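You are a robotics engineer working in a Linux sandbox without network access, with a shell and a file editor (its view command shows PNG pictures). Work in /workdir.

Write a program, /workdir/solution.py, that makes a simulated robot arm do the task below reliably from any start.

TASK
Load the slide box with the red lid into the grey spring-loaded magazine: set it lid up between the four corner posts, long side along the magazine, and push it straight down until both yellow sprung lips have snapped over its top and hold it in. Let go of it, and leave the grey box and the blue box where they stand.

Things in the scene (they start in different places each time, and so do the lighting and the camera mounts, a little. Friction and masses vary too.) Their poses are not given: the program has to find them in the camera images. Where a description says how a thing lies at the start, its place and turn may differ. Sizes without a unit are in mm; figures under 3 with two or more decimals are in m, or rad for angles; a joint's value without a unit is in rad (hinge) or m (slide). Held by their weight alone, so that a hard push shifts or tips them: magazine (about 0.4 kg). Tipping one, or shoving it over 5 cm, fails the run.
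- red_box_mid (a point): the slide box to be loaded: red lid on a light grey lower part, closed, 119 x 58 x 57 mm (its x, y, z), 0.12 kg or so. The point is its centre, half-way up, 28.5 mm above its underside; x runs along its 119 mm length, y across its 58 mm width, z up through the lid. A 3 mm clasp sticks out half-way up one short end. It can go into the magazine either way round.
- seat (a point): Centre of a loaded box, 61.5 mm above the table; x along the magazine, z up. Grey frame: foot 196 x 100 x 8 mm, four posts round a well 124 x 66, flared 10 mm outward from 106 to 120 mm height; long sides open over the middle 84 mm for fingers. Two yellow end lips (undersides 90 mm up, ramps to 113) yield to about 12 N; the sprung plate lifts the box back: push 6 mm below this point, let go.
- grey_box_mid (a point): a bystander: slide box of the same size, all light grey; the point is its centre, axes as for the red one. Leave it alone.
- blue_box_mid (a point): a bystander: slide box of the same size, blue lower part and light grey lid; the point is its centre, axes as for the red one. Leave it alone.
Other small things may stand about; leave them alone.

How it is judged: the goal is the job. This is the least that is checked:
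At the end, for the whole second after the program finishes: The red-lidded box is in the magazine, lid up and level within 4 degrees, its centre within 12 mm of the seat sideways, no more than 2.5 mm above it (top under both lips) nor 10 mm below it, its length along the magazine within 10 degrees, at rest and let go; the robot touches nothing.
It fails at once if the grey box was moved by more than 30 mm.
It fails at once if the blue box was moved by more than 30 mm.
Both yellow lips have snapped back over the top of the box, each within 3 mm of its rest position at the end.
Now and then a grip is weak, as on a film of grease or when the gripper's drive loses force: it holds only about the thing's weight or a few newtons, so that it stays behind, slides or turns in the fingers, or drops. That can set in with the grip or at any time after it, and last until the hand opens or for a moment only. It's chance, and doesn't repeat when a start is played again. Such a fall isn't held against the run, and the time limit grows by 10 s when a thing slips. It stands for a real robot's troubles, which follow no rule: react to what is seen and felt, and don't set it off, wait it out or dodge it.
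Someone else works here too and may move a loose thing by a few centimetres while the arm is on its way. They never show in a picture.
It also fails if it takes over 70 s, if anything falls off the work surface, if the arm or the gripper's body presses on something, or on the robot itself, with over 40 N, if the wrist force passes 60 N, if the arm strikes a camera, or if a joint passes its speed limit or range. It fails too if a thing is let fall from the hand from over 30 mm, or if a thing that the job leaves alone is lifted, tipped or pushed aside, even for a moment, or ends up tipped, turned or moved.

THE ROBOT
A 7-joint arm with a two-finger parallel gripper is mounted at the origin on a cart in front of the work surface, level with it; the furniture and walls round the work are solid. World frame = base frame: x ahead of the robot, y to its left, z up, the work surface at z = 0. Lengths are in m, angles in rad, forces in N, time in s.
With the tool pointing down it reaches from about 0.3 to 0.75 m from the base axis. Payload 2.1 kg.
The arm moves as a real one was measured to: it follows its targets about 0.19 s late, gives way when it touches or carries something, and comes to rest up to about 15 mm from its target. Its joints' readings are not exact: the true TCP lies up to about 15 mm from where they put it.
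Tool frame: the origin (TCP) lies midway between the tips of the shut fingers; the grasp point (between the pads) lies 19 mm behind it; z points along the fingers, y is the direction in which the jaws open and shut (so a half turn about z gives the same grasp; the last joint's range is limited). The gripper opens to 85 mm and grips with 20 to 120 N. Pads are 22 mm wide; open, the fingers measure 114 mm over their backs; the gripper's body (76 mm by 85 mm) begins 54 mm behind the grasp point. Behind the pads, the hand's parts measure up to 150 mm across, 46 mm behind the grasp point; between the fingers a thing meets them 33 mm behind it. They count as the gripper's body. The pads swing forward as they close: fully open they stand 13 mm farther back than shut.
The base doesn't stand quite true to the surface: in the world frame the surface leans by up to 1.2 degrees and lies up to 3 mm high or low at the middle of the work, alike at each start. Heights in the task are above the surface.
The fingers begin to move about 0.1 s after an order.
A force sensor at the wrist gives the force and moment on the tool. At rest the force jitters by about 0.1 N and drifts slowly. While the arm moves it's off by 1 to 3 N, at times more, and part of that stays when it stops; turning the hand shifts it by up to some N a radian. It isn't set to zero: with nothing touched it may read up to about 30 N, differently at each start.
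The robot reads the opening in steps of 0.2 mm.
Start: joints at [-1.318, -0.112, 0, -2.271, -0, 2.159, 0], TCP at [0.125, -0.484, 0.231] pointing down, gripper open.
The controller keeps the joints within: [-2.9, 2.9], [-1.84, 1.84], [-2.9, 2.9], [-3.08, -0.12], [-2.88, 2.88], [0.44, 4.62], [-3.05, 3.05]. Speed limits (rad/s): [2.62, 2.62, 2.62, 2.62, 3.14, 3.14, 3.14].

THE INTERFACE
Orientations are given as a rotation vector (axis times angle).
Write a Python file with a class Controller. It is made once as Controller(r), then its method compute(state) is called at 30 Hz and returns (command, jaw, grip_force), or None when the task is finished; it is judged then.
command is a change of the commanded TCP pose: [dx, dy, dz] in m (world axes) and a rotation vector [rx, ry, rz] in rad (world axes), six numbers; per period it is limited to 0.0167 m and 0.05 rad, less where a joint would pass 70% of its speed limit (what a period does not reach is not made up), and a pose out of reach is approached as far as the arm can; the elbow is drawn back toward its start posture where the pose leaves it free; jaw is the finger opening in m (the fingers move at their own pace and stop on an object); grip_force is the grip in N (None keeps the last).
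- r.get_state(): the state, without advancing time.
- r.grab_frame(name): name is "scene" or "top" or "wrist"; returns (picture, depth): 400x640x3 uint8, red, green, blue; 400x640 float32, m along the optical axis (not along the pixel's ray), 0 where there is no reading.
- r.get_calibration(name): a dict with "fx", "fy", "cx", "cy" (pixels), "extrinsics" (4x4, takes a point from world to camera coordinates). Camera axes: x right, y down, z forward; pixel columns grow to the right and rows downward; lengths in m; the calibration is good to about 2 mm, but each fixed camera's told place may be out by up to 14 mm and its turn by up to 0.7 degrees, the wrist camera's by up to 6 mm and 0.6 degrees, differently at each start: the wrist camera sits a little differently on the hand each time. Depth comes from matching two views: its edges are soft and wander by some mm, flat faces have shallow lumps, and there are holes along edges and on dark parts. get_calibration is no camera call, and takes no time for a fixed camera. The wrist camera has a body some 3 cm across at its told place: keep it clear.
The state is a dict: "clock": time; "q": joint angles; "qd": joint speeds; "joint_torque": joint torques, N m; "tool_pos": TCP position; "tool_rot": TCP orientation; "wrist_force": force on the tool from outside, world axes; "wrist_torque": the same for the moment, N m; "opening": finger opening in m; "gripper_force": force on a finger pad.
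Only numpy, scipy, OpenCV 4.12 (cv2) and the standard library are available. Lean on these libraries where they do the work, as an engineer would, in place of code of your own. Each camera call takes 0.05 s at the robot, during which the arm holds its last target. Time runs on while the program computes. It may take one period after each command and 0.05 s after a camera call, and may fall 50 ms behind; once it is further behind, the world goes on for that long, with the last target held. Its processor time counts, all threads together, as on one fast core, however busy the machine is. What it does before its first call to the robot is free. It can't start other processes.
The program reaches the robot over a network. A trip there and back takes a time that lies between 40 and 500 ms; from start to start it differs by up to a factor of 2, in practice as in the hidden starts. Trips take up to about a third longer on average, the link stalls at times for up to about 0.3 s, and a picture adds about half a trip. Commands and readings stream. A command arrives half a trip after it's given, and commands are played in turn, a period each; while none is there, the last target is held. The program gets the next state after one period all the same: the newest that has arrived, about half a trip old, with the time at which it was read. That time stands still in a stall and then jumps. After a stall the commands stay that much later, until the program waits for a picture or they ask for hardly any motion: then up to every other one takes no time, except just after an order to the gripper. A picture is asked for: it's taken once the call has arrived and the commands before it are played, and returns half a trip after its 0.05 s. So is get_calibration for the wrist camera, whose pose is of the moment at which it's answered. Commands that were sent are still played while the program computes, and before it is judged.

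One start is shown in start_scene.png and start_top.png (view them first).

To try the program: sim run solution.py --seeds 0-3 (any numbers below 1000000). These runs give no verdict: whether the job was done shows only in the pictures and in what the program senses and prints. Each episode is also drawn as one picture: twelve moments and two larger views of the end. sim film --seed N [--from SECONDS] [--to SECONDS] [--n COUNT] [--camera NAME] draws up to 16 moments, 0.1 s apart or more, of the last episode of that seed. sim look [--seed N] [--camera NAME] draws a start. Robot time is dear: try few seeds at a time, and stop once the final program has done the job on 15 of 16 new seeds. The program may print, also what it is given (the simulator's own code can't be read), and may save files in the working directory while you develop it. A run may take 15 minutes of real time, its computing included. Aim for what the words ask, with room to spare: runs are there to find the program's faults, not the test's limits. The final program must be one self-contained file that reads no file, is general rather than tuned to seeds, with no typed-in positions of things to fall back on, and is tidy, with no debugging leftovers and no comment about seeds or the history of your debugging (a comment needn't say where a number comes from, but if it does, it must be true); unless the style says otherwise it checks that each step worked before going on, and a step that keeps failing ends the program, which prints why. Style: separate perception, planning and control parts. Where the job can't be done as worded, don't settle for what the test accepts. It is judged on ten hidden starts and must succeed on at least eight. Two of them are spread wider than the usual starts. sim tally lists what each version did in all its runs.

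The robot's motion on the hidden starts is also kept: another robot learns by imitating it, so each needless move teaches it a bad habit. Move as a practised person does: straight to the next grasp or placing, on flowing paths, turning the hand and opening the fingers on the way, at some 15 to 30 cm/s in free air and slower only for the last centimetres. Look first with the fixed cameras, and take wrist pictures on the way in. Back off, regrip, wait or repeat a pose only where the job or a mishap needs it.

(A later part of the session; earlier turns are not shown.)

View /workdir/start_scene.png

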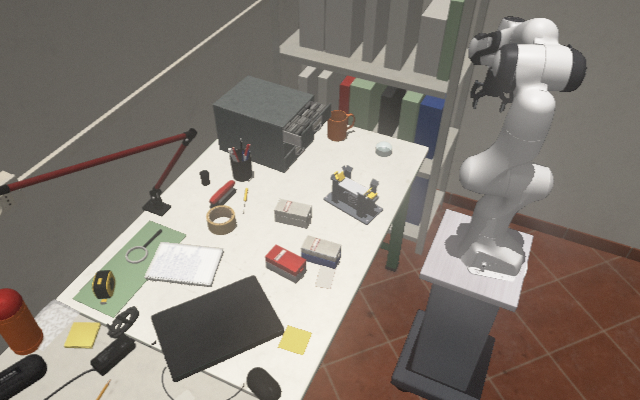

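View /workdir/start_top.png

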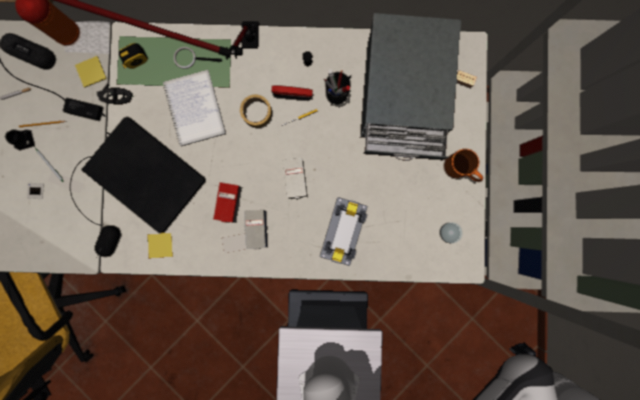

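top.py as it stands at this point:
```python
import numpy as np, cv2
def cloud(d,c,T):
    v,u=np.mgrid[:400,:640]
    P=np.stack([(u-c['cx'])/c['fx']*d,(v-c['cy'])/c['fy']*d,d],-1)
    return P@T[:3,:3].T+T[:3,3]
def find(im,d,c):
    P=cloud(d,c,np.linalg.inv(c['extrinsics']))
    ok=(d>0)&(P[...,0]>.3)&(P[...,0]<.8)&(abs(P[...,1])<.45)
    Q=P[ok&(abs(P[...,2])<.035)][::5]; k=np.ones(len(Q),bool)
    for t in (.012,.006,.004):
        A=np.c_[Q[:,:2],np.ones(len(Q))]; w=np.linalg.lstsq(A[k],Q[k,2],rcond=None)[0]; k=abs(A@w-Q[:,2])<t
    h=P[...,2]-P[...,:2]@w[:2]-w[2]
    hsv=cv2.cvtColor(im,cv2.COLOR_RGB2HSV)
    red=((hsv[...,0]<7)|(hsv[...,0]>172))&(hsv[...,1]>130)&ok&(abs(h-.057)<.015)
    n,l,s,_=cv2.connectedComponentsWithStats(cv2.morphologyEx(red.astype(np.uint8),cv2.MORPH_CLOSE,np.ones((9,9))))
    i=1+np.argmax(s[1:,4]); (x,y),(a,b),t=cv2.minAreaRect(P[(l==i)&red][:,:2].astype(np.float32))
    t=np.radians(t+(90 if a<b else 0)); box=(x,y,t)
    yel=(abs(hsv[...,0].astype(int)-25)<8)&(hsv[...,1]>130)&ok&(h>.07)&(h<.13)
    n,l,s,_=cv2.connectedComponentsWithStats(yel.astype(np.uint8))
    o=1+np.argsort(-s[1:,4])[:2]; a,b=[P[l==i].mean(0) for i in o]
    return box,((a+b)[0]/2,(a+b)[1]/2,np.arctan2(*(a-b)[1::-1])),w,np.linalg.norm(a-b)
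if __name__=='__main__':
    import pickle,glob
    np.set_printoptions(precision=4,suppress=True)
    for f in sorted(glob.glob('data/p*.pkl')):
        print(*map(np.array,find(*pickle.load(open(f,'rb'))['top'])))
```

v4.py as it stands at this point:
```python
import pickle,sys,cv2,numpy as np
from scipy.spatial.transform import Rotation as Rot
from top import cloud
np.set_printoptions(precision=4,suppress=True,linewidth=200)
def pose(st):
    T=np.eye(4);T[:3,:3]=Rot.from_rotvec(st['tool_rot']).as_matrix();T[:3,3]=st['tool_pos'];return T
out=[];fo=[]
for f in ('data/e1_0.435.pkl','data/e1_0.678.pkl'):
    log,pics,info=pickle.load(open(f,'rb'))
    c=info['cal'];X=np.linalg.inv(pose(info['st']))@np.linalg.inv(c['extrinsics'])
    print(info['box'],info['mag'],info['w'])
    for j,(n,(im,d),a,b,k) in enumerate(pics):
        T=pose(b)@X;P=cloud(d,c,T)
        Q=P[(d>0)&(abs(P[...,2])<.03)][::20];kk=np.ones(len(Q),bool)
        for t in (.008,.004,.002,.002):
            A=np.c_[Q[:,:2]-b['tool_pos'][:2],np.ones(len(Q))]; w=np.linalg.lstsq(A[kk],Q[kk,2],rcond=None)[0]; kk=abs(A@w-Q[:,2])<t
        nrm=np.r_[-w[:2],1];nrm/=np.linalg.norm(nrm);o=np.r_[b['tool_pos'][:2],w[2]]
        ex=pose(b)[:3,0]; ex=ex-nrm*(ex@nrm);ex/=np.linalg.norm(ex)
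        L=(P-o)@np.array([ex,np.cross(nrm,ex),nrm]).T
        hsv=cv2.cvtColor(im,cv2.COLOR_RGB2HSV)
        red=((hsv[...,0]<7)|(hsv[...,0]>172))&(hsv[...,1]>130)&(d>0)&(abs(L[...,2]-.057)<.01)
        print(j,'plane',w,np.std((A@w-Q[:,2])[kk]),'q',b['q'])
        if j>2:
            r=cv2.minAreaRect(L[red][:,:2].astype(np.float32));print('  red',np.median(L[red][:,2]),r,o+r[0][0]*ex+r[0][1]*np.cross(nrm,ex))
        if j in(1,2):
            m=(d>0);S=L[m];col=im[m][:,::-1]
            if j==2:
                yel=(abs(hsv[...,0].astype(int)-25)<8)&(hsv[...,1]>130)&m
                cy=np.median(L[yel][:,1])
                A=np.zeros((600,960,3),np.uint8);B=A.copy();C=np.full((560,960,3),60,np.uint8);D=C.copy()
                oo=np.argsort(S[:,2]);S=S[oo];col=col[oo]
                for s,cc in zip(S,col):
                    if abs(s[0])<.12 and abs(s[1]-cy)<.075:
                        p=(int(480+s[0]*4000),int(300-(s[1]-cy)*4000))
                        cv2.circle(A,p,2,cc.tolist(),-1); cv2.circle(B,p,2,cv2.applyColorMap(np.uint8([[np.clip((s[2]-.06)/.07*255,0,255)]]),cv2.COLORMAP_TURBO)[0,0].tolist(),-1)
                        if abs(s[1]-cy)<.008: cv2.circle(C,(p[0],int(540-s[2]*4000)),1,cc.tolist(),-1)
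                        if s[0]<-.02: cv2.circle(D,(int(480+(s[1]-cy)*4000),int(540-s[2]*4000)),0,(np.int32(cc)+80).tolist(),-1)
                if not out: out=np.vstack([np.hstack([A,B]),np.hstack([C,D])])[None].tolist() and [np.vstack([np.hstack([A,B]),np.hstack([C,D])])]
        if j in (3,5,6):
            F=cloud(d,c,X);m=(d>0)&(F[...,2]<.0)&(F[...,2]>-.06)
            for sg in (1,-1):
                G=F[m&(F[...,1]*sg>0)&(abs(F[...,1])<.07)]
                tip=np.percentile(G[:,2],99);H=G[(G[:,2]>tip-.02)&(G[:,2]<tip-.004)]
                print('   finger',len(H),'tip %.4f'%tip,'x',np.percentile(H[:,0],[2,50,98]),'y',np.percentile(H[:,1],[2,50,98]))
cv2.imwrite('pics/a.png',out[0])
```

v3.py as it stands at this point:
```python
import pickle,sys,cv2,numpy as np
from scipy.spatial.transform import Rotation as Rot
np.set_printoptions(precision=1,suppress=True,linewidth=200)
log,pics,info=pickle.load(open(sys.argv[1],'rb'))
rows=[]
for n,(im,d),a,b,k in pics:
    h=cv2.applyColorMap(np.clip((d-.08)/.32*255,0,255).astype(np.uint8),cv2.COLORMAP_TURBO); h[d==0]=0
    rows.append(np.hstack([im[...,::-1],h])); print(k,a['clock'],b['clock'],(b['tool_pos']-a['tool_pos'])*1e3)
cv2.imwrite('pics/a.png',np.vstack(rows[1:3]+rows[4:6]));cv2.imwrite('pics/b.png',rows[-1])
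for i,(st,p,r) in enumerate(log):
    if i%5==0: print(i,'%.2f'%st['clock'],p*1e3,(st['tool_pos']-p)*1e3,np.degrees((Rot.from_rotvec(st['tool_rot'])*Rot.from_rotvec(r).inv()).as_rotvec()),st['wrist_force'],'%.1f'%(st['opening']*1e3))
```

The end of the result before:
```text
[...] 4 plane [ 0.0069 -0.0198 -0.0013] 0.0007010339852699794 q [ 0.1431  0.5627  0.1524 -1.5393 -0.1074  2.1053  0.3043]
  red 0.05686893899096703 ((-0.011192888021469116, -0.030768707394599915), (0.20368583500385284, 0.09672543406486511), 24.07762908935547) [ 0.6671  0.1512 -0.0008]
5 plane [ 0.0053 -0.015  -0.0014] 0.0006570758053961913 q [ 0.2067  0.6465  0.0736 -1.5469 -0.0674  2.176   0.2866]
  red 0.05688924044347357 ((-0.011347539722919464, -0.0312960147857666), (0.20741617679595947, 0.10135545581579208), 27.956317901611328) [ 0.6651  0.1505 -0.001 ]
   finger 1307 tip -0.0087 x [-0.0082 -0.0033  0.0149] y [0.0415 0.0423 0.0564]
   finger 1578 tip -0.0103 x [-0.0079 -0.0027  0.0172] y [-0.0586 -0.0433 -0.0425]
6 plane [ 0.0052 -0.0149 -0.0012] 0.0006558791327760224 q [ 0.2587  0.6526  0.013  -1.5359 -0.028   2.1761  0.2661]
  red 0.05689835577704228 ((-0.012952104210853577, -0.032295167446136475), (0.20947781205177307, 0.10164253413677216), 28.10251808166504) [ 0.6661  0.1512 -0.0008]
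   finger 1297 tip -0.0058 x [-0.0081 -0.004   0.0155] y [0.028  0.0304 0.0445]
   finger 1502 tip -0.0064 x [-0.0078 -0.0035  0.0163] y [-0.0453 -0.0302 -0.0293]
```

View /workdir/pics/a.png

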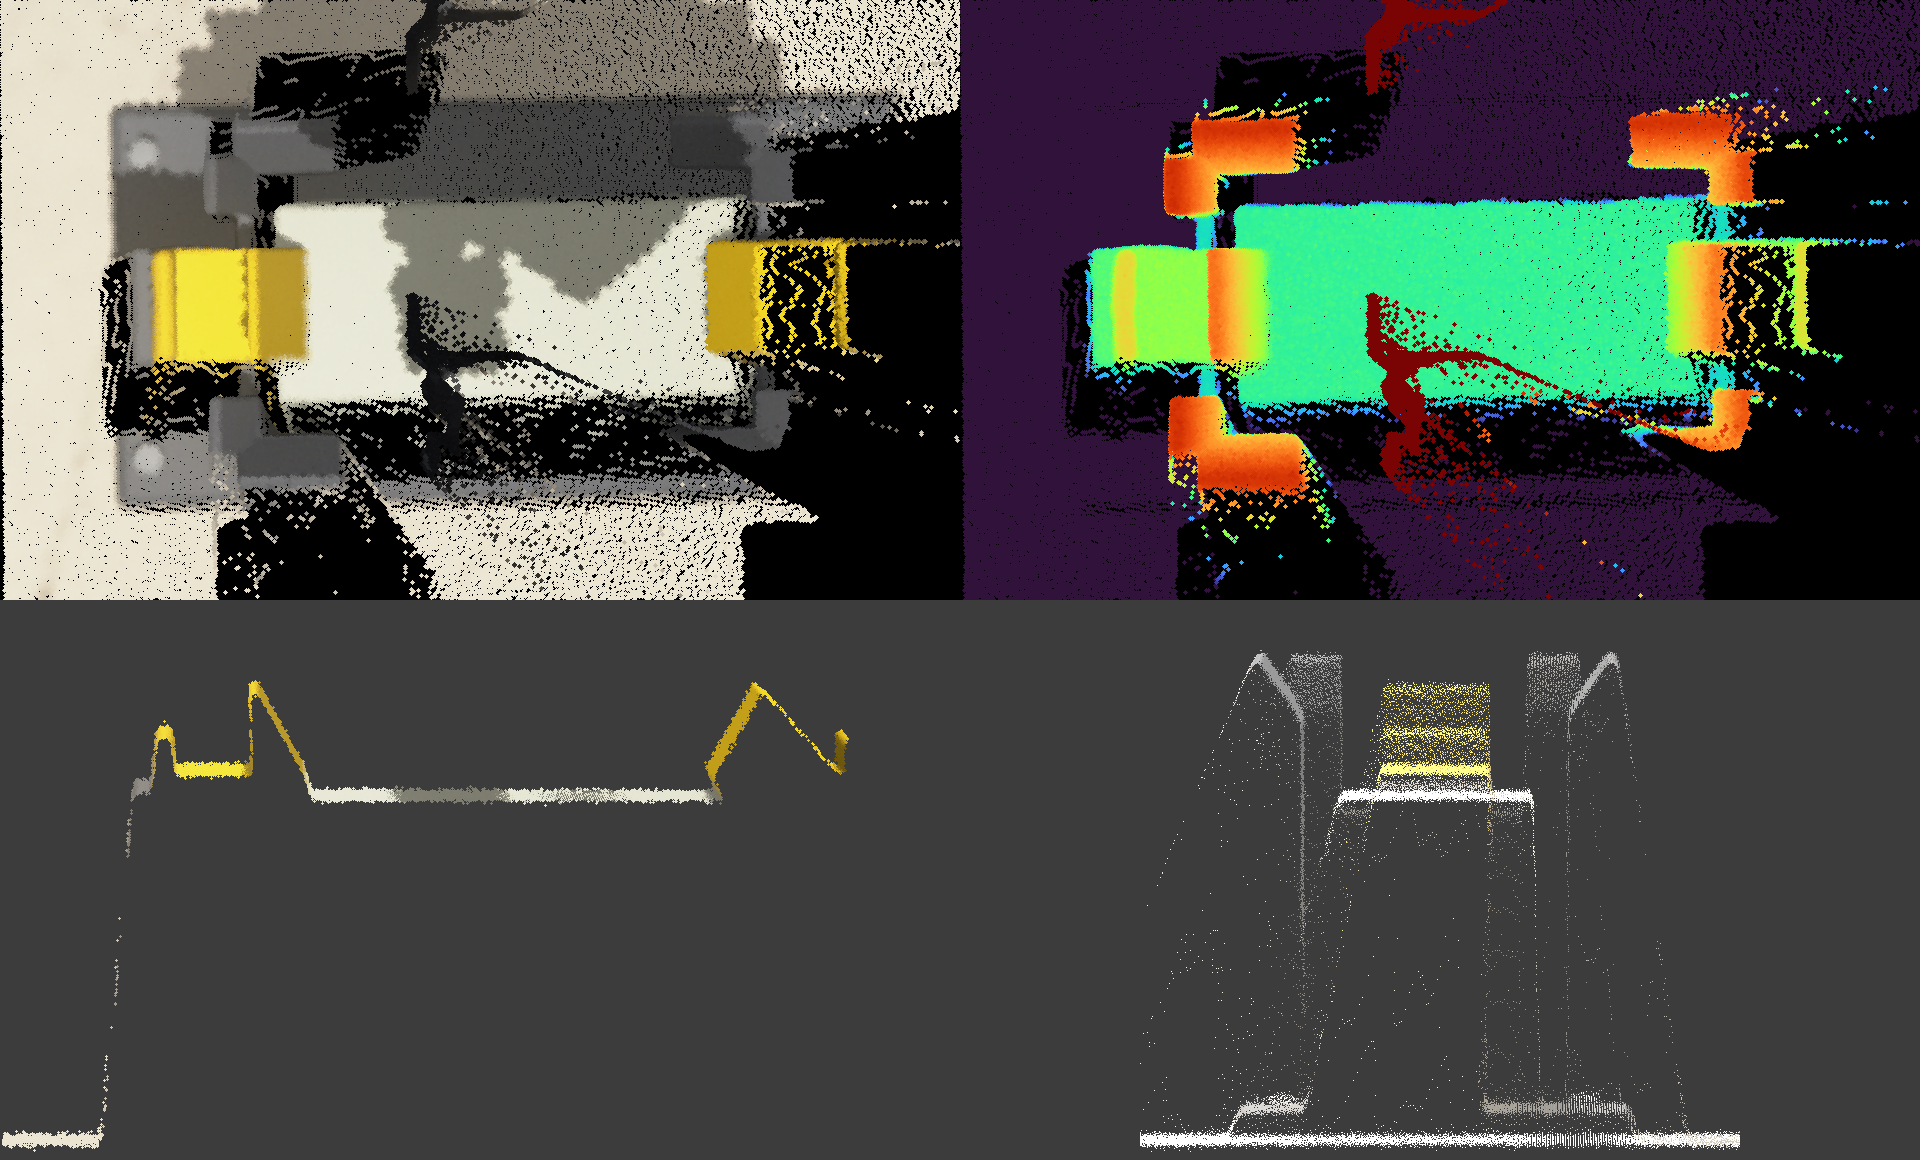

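```bash
cd /workdir; cat > kin.py <<'E'
import numpy as np
from scipy.spatial.transform import Rotation as Rot
DH=[(0,.333,0),(0,0,-np.pi/2),(0,.316,np.pi/2),(.0825,0,np.pi/2),(-.0825,.384,-np.pi/2),(0,0,np.pi/2),(.088,0,np.pi/2)]
def fk(q,tl=.107+.1628):
    T=np.eye(4);Z=[];O=[]
    for (a,d,al),t in zip(DH,q):
        ca,sa,c,s=np.cos(al),np.sin(al),np.cos(t),np.sin(t)
        T=T@np.array([[c,-s,0,a],[s*ca,c*ca,-sa,-sa*d],[s*sa,c*sa,ca,ca*d],[0,0,0,1]]);Z.append(T[:3,2]);O.append(T[:3,3])
    p=T[:3,3]+T[:3,2]*tl;Z=np.array(Z)
    return p,T[:3,:3],np.vstack([np.cross(Z,p-np.array(O)).T,Z.T])
E
cat > id.py <<'E'
import pickle,cv2
from kin import *
np.set_printoptions(precision=4,suppress=True,linewidth=200)
log,pics,info=pickle.load(open('data/e1_0.435.pkl','rb'))
for i in (0,100,300):
    st=log[i][0];p,R,J=fk(st['q']);print(R.T@(st['tool_pos']-p),(Rot.from_matrix(R).inv()*Rot.from_rotvec(st['tool_rot'])).as_rotvec())
def plot(series,fn,W=1800,H=190):
    im=np.full((H*len(series),W,3),255,np.uint8)
    for k,(name,cs) in enumerate(series):
        lo=min(np.min(y) for t,y in cs);hi=max(np.max(y) for t,y in cs);t1=max(t[-1] for t,y in cs);t0=min(t[0] for t,y in cs)
        for s in range(int(t0),int(t1)+1): x=int((s-t0)/(t1-t0)*W);cv2.line(im,(x,k*H),(x,k*H+H),(225,225,225));cv2.putText(im,str(s),(x,k*H+H-2),0,.35,(0,0,0))
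        y0=int(k*H+H-5-(0-lo)/(hi-lo)*(H-10))
        if lo<0<hi: cv2.line(im,(0,y0),(W,y0),(180,180,180))
        for (t,y),c in zip(cs,[(0,0,255),(0,150,0),(255,0,0),(0,0,0)]):
            cv2.polylines(im,[np.int32(np.c_[(t-t0)/(t1-t0)*W,k*H+H-5-(y-lo)/(hi-lo)*(H-10)])],False,c,1,cv2.LINE_AA)
        cv2.putText(im,'%s %.4g..%.4g'%(name,lo,hi),(5,k*H+15),0,.5,(0,0,0));cv2.line(im,(0,k*H),(W,k*H),0)
    cv2.imwrite(fn,im)
qd=log[0][0]['q'].copy();Q=[]
for st,p,r in log:
    for it in range(3):
        pp,R,J=fk(qd);e=np.r_[p-pp,(Rot.from_rotvec(r)*Rot.from_matrix(R).inv()).as_rotvec()]
        Ji=np.linalg.pinv(J);qd=qd+Ji@e
        if it==0: qd=qd+(np.eye(7)-Ji@J)[:,2]*(-qd[2])*.024
    Q.append(qd)
Q=np.array(Q);q=np.array([l[0]['q'] for l in log]);t=np.array([l[0]['clock'] for l in log]);v=np.array([l[0]['qd'] for l in log])
tc=t.copy();tc[:5]=t[5]-np.arange(5,0,-1)/30;tc+=.3
plot([('q%d'%j,[(t,np.interp(t,tc,Q[:,j])-q[:,j]),(t,v[:,j]*.19)]) for j in range(7)],'pics/a.png')
print(np.diff(t)[:60])
E
python3 id.py
```

View /workdir/pics/a.png

```text
[ 0.     -0.      0.0106] [ 0.  0. -0.]
[ 0.     -0.      0.0106] [0. 0. 0.]
[-0.     -0.      0.0106] [ 0. -0.  0.]
[0.675  0.0333 0.0334 0.0333 0.0333 0.0334 0.0333 0.0333 0.0334 0.0333 0.0333 0.0334 0.0333 0.0333 0.0334 0.025  0.0416 0.025  0.0417 0.0333 0.025  0.0417 0.0333 0.0334 0.0333 0.025  0.0417 0.0333
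 0.0333 0.0334 0.0333 0.0333 0.0334 0.0333 0.025  0.0417 0.025  0.0416 0.0334 0.0333 0.0333 0.0334 0.0333 0.0333 0.0334 0.0333 0.025  0.0333 0.0417 0.0333 0.025  0.0417 0.025  0.0417 0.0333 0.025
 0.0333 0.0417 0.0333 0.025 ]
```

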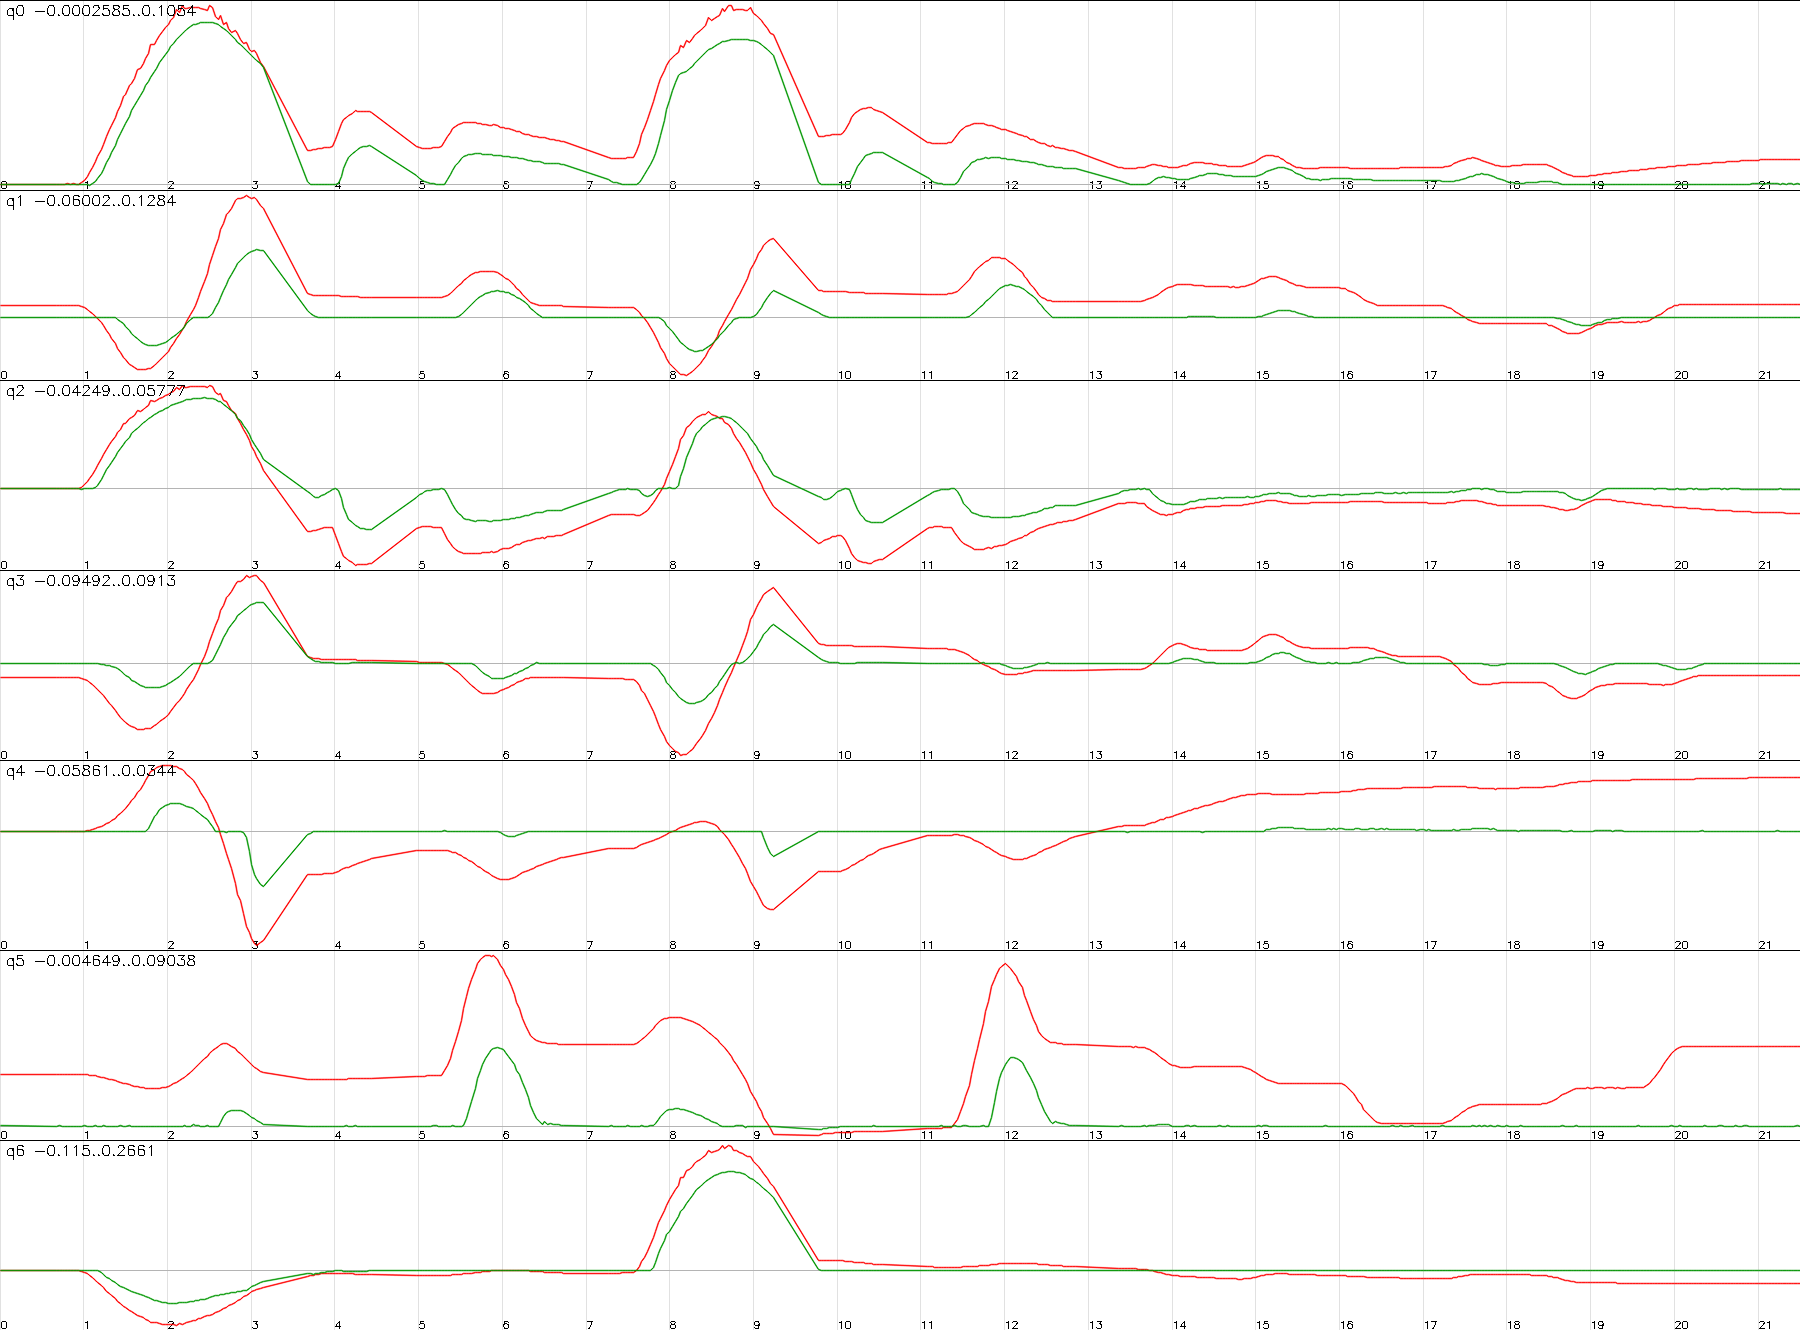

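```bash
cd /workdir; sed -i 's/.107+.1628/.2804/' kin.py; cat >> id.py <<'E'
Qd=np.array([np.interp(t,tc,Q[:,j]) for j in range(7)]).T
E_=Qd-q
tau=[]
for i in range(len(t)):
    J=fk(q[i],.107)[2]
    K=J.T@np.diag([750]*3+[15]*3)@J+np.diag([40,30,50,25,35,25,10])
    tau.append(K@(E_[i]-.19*v[i]))
tau=np.array(tau)
plot([('q%d'%j,[(t,tau[:,j]),(t,np.tanh(v[:,j]/.01)*1),(t,(E_[:,j]-.19*v[:,j])*50)]) for j in range(7)],'pics/a.png')
E
python3 id.py >/dev/null
```

View /workdir/pics/a.png

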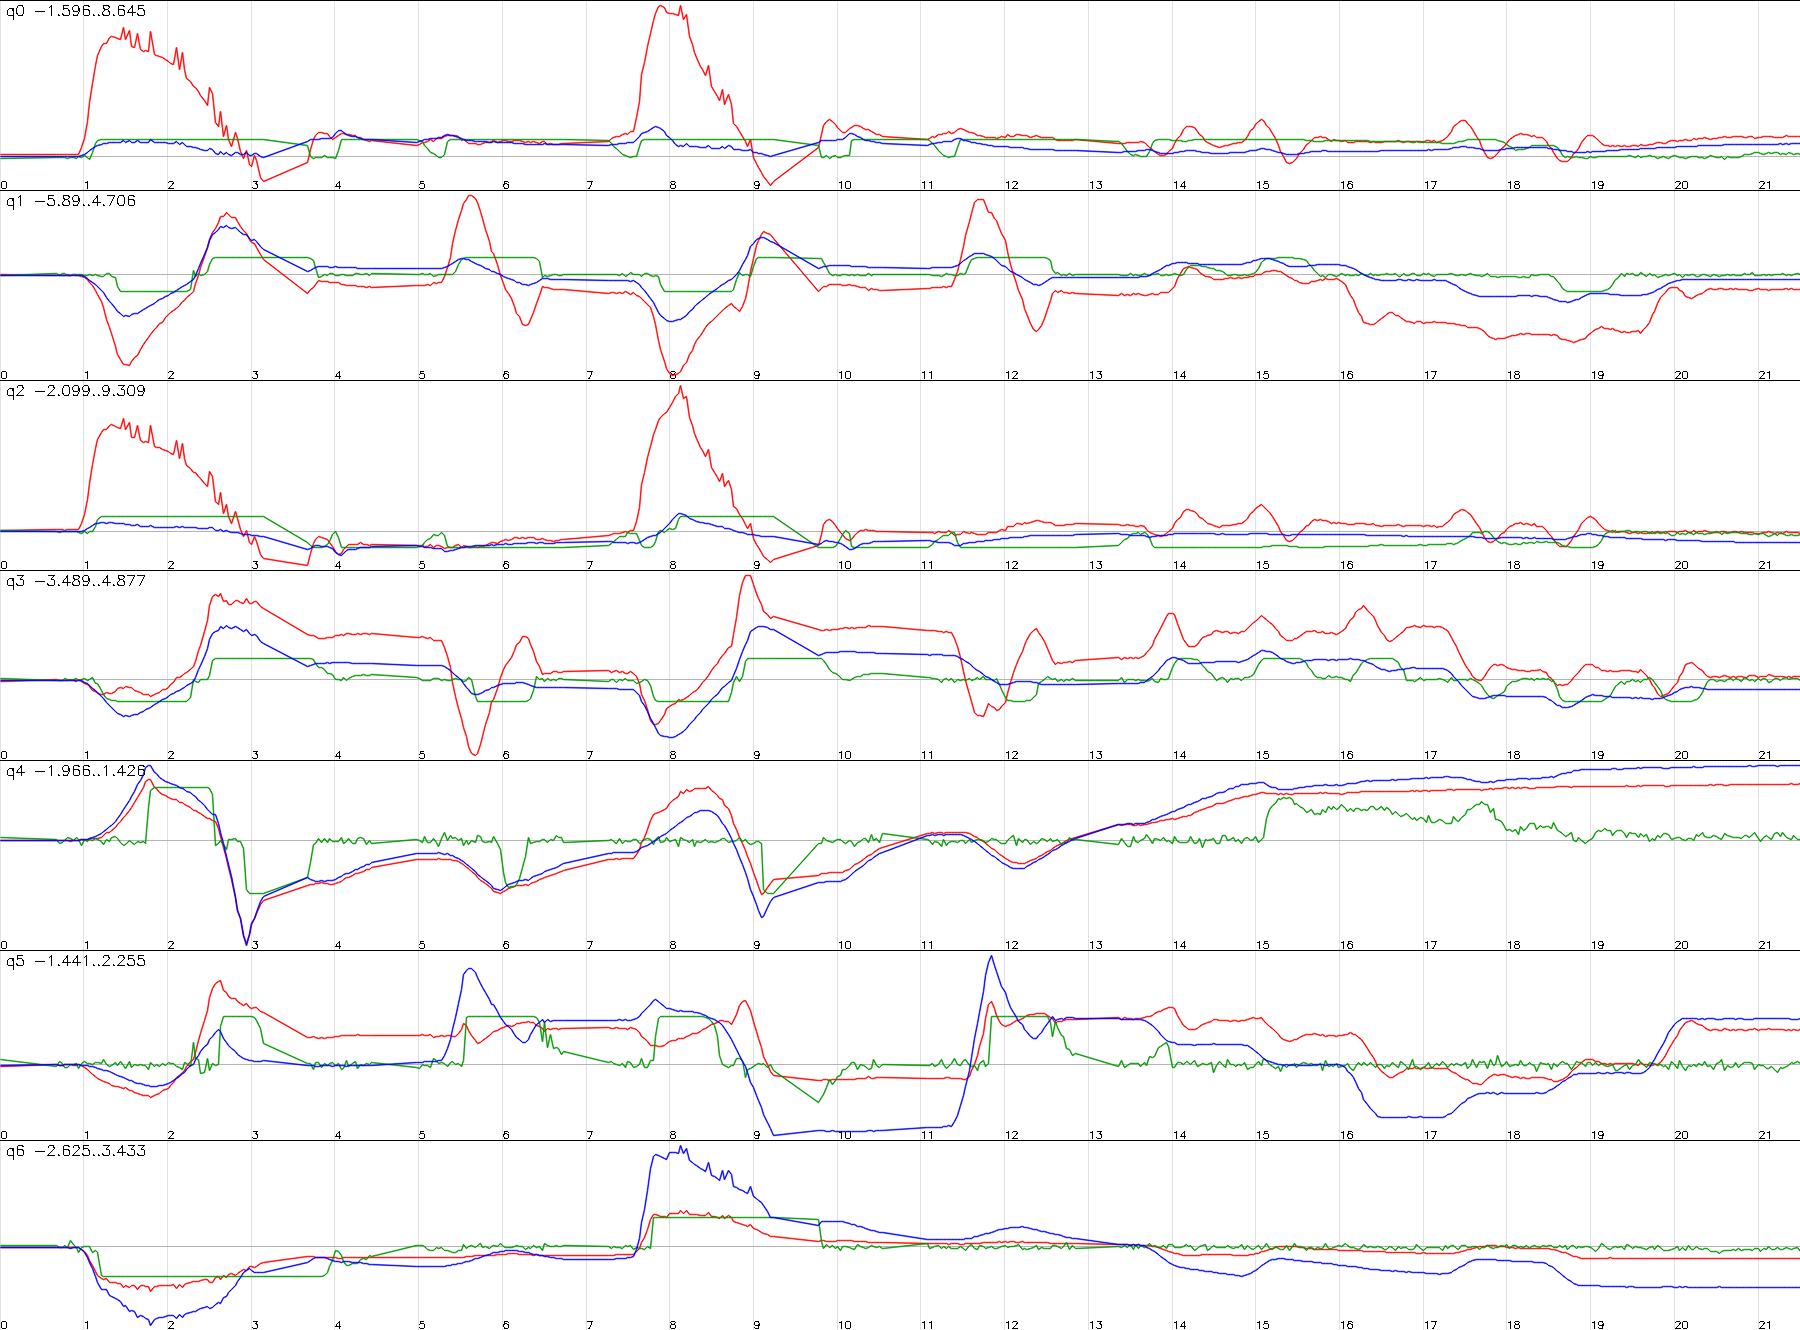

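```bash
cd /workdir; cat > probe2.py <<'E'
import pickle, os
class Controller:
    def __init__(s, r): s.r=r
    def compute(s, st):
        d={'top':s.r.grab_frame('top')+(s.r.get_calibration('top'),)}
        pickle.dump(d,open('data/t_%d.pkl'%os.getpid(),'wb')); print(os.getpid())
E
sim run probe2.py --seeds 6-23 | grep -v -e peaks -e printed | paste - - | head -20; cat > v5.py <<'E'
import pickle,glob,cv2,numpy as np
from top import find
np.set_printoptions(precision=3,suppress=True)
fs=sorted(glob.glob('data/t_*.pkl'));ims=[]
for f in fs:
    d=pickle.load(open(f,'rb'))['top'];print(f,*map(np.array,find(*d)));ims.append(cv2.resize(d[0][70:290,150:500,::-1],None,fx=1.3,fy=1.3))
cv2.imwrite('pics/a.png',np.vstack([np.hstack(ims[i:i+3]) for i in range(0,18,3)]))
E
python3 v5.py; sim film --seed 2 --from 8.3 --to 9.5 --n 4 --camera scene
```

View /workdir/pics/a.png

```text
seed 6: ran (1.7 s)	    1208
seed 7: ran (1.72 s)	    1205
seed 8: ran (1.77 s)	    1206
seed 9: ran (1.65 s)	    1207
seed 10: ran (1.72 s)	    1237
seed 11: ran (1.75 s)	    1240
seed 12: ran (1.72 s)	    1243
seed 13: ran (1.81 s)	    1246
seed 14: ran (1.81 s)	    1269
seed 15: ran (1.66 s)	    1272
seed 16: ran (1.75 s)	    1275
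seed 17: ran (1.65 s)	    1278
seed 18: ran (1.76 s)	    1301
seed 19: ran (1.91 s)	    1304
seed 20: ran (1.78 s)	    1307
seed 21: ran (1.75 s)	    1310
seed 22: ran (1.79 s)	    1335
seed 23: ran (1.75 s)	    1338
18 run	
data/t_1205.pkl [0.507 0.116 0.685] [ 0.525 -0.159 -0.271] [-0.005 -0.008  0.   ] 0.13987687799840556
data/t_1206.pkl [0.532 0.231 1.663] [ 0.472 -0.068 -2.846] [-0.019 -0.009  0.017] 0.13877527356496
data/t_1207.pkl [0.498 0.366 1.108] [ 0.523 -0.128 -2.863] [-0.014 -0.01   0.009] 0.13950334143615678
data/t_1208.pkl [0.539 0.173 2.899] [ 0.535 -0.202  3.026] [-0.013 -0.016  0.012] 0.1395718608671122
data/t_1237.pkl [0.629 0.251 2.064] [ 0.464 -0.221 -0.357] [-0.019  0.001  0.008] 0.13903786547879962
data/t_1240.pkl [0.601 0.077 1.822] [ 0.488 -0.203  2.674] [-0.024 -0.01   0.008] 0.13993642092506353
data/t_1243.pkl [0.561 0.334 2.064] [ 0.563 -0.044 -0.337] [-0.01  -0.002 -0.002] 0.14052311245454593
data/t_1246.pkl [0.564 0.273 0.912] [ 0.565 -0.041 -0.239] [-0.008 -0.007  0.012] 0.14007761886993614
data/t_1269.pkl [0.664 0.176 1.019] [ 0.598 -0.037  0.363] [-0.018 -0.01   0.01 ] 0.14050046207647598
data/t_1272.pkl [0.666 0.194 1.245] [ 0.497 -0.181 -0.46 ] [-0.023 -0.004  0.011] 0.1304947638587994
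data/t_1275.pkl [0.405 0.216 2.963] [ 0.422 -0.183  2.995] [-0.017 -0.017  0.01 ] 0.1389878945207328
data/t_1278.pkl [0.553 0.135 2.975] [ 0.453 -0.197  3.008] [-0.022 -0.006  0.006] 0.14070262955834376
data/t_1301.pkl [0.652 0.185 0.211] [ 0.521 -0.08  -0.427] [-0.016 -0.002 -0.007] 0.14064088035826872
data/t_1304.pkl [0.522 0.27  2.895] [ 0.528 -0.175 -0.427] [-0.013 -0.005 -0.003] 0.14107635251241046
data/t_1307.pkl [0.542 0.228 2.146] [ 0.519 -0.11   0.028] [-0.021 -0.018  0.016] 0.14104955049847856
data/t_1310.pkl [0.671 0.076 2.72 ] [ 0.488 -0.122  2.725] [-0.008 -0.002  0.017] 0.14052682011719095
data/t_1335.pkl [0.538 0.166 0.291] [ 0.536 -0.193  0.136] [-0.013 -0.008  0.005] 0.14032895484996324
data/t_1338.pkl [0.614 0.089 1.915] [ 0.468 -0.101 -0.401] [-0.015 -0.007  0.007] 0.13976215459115934
picture: /workdir/pics/part_0_2.png
```

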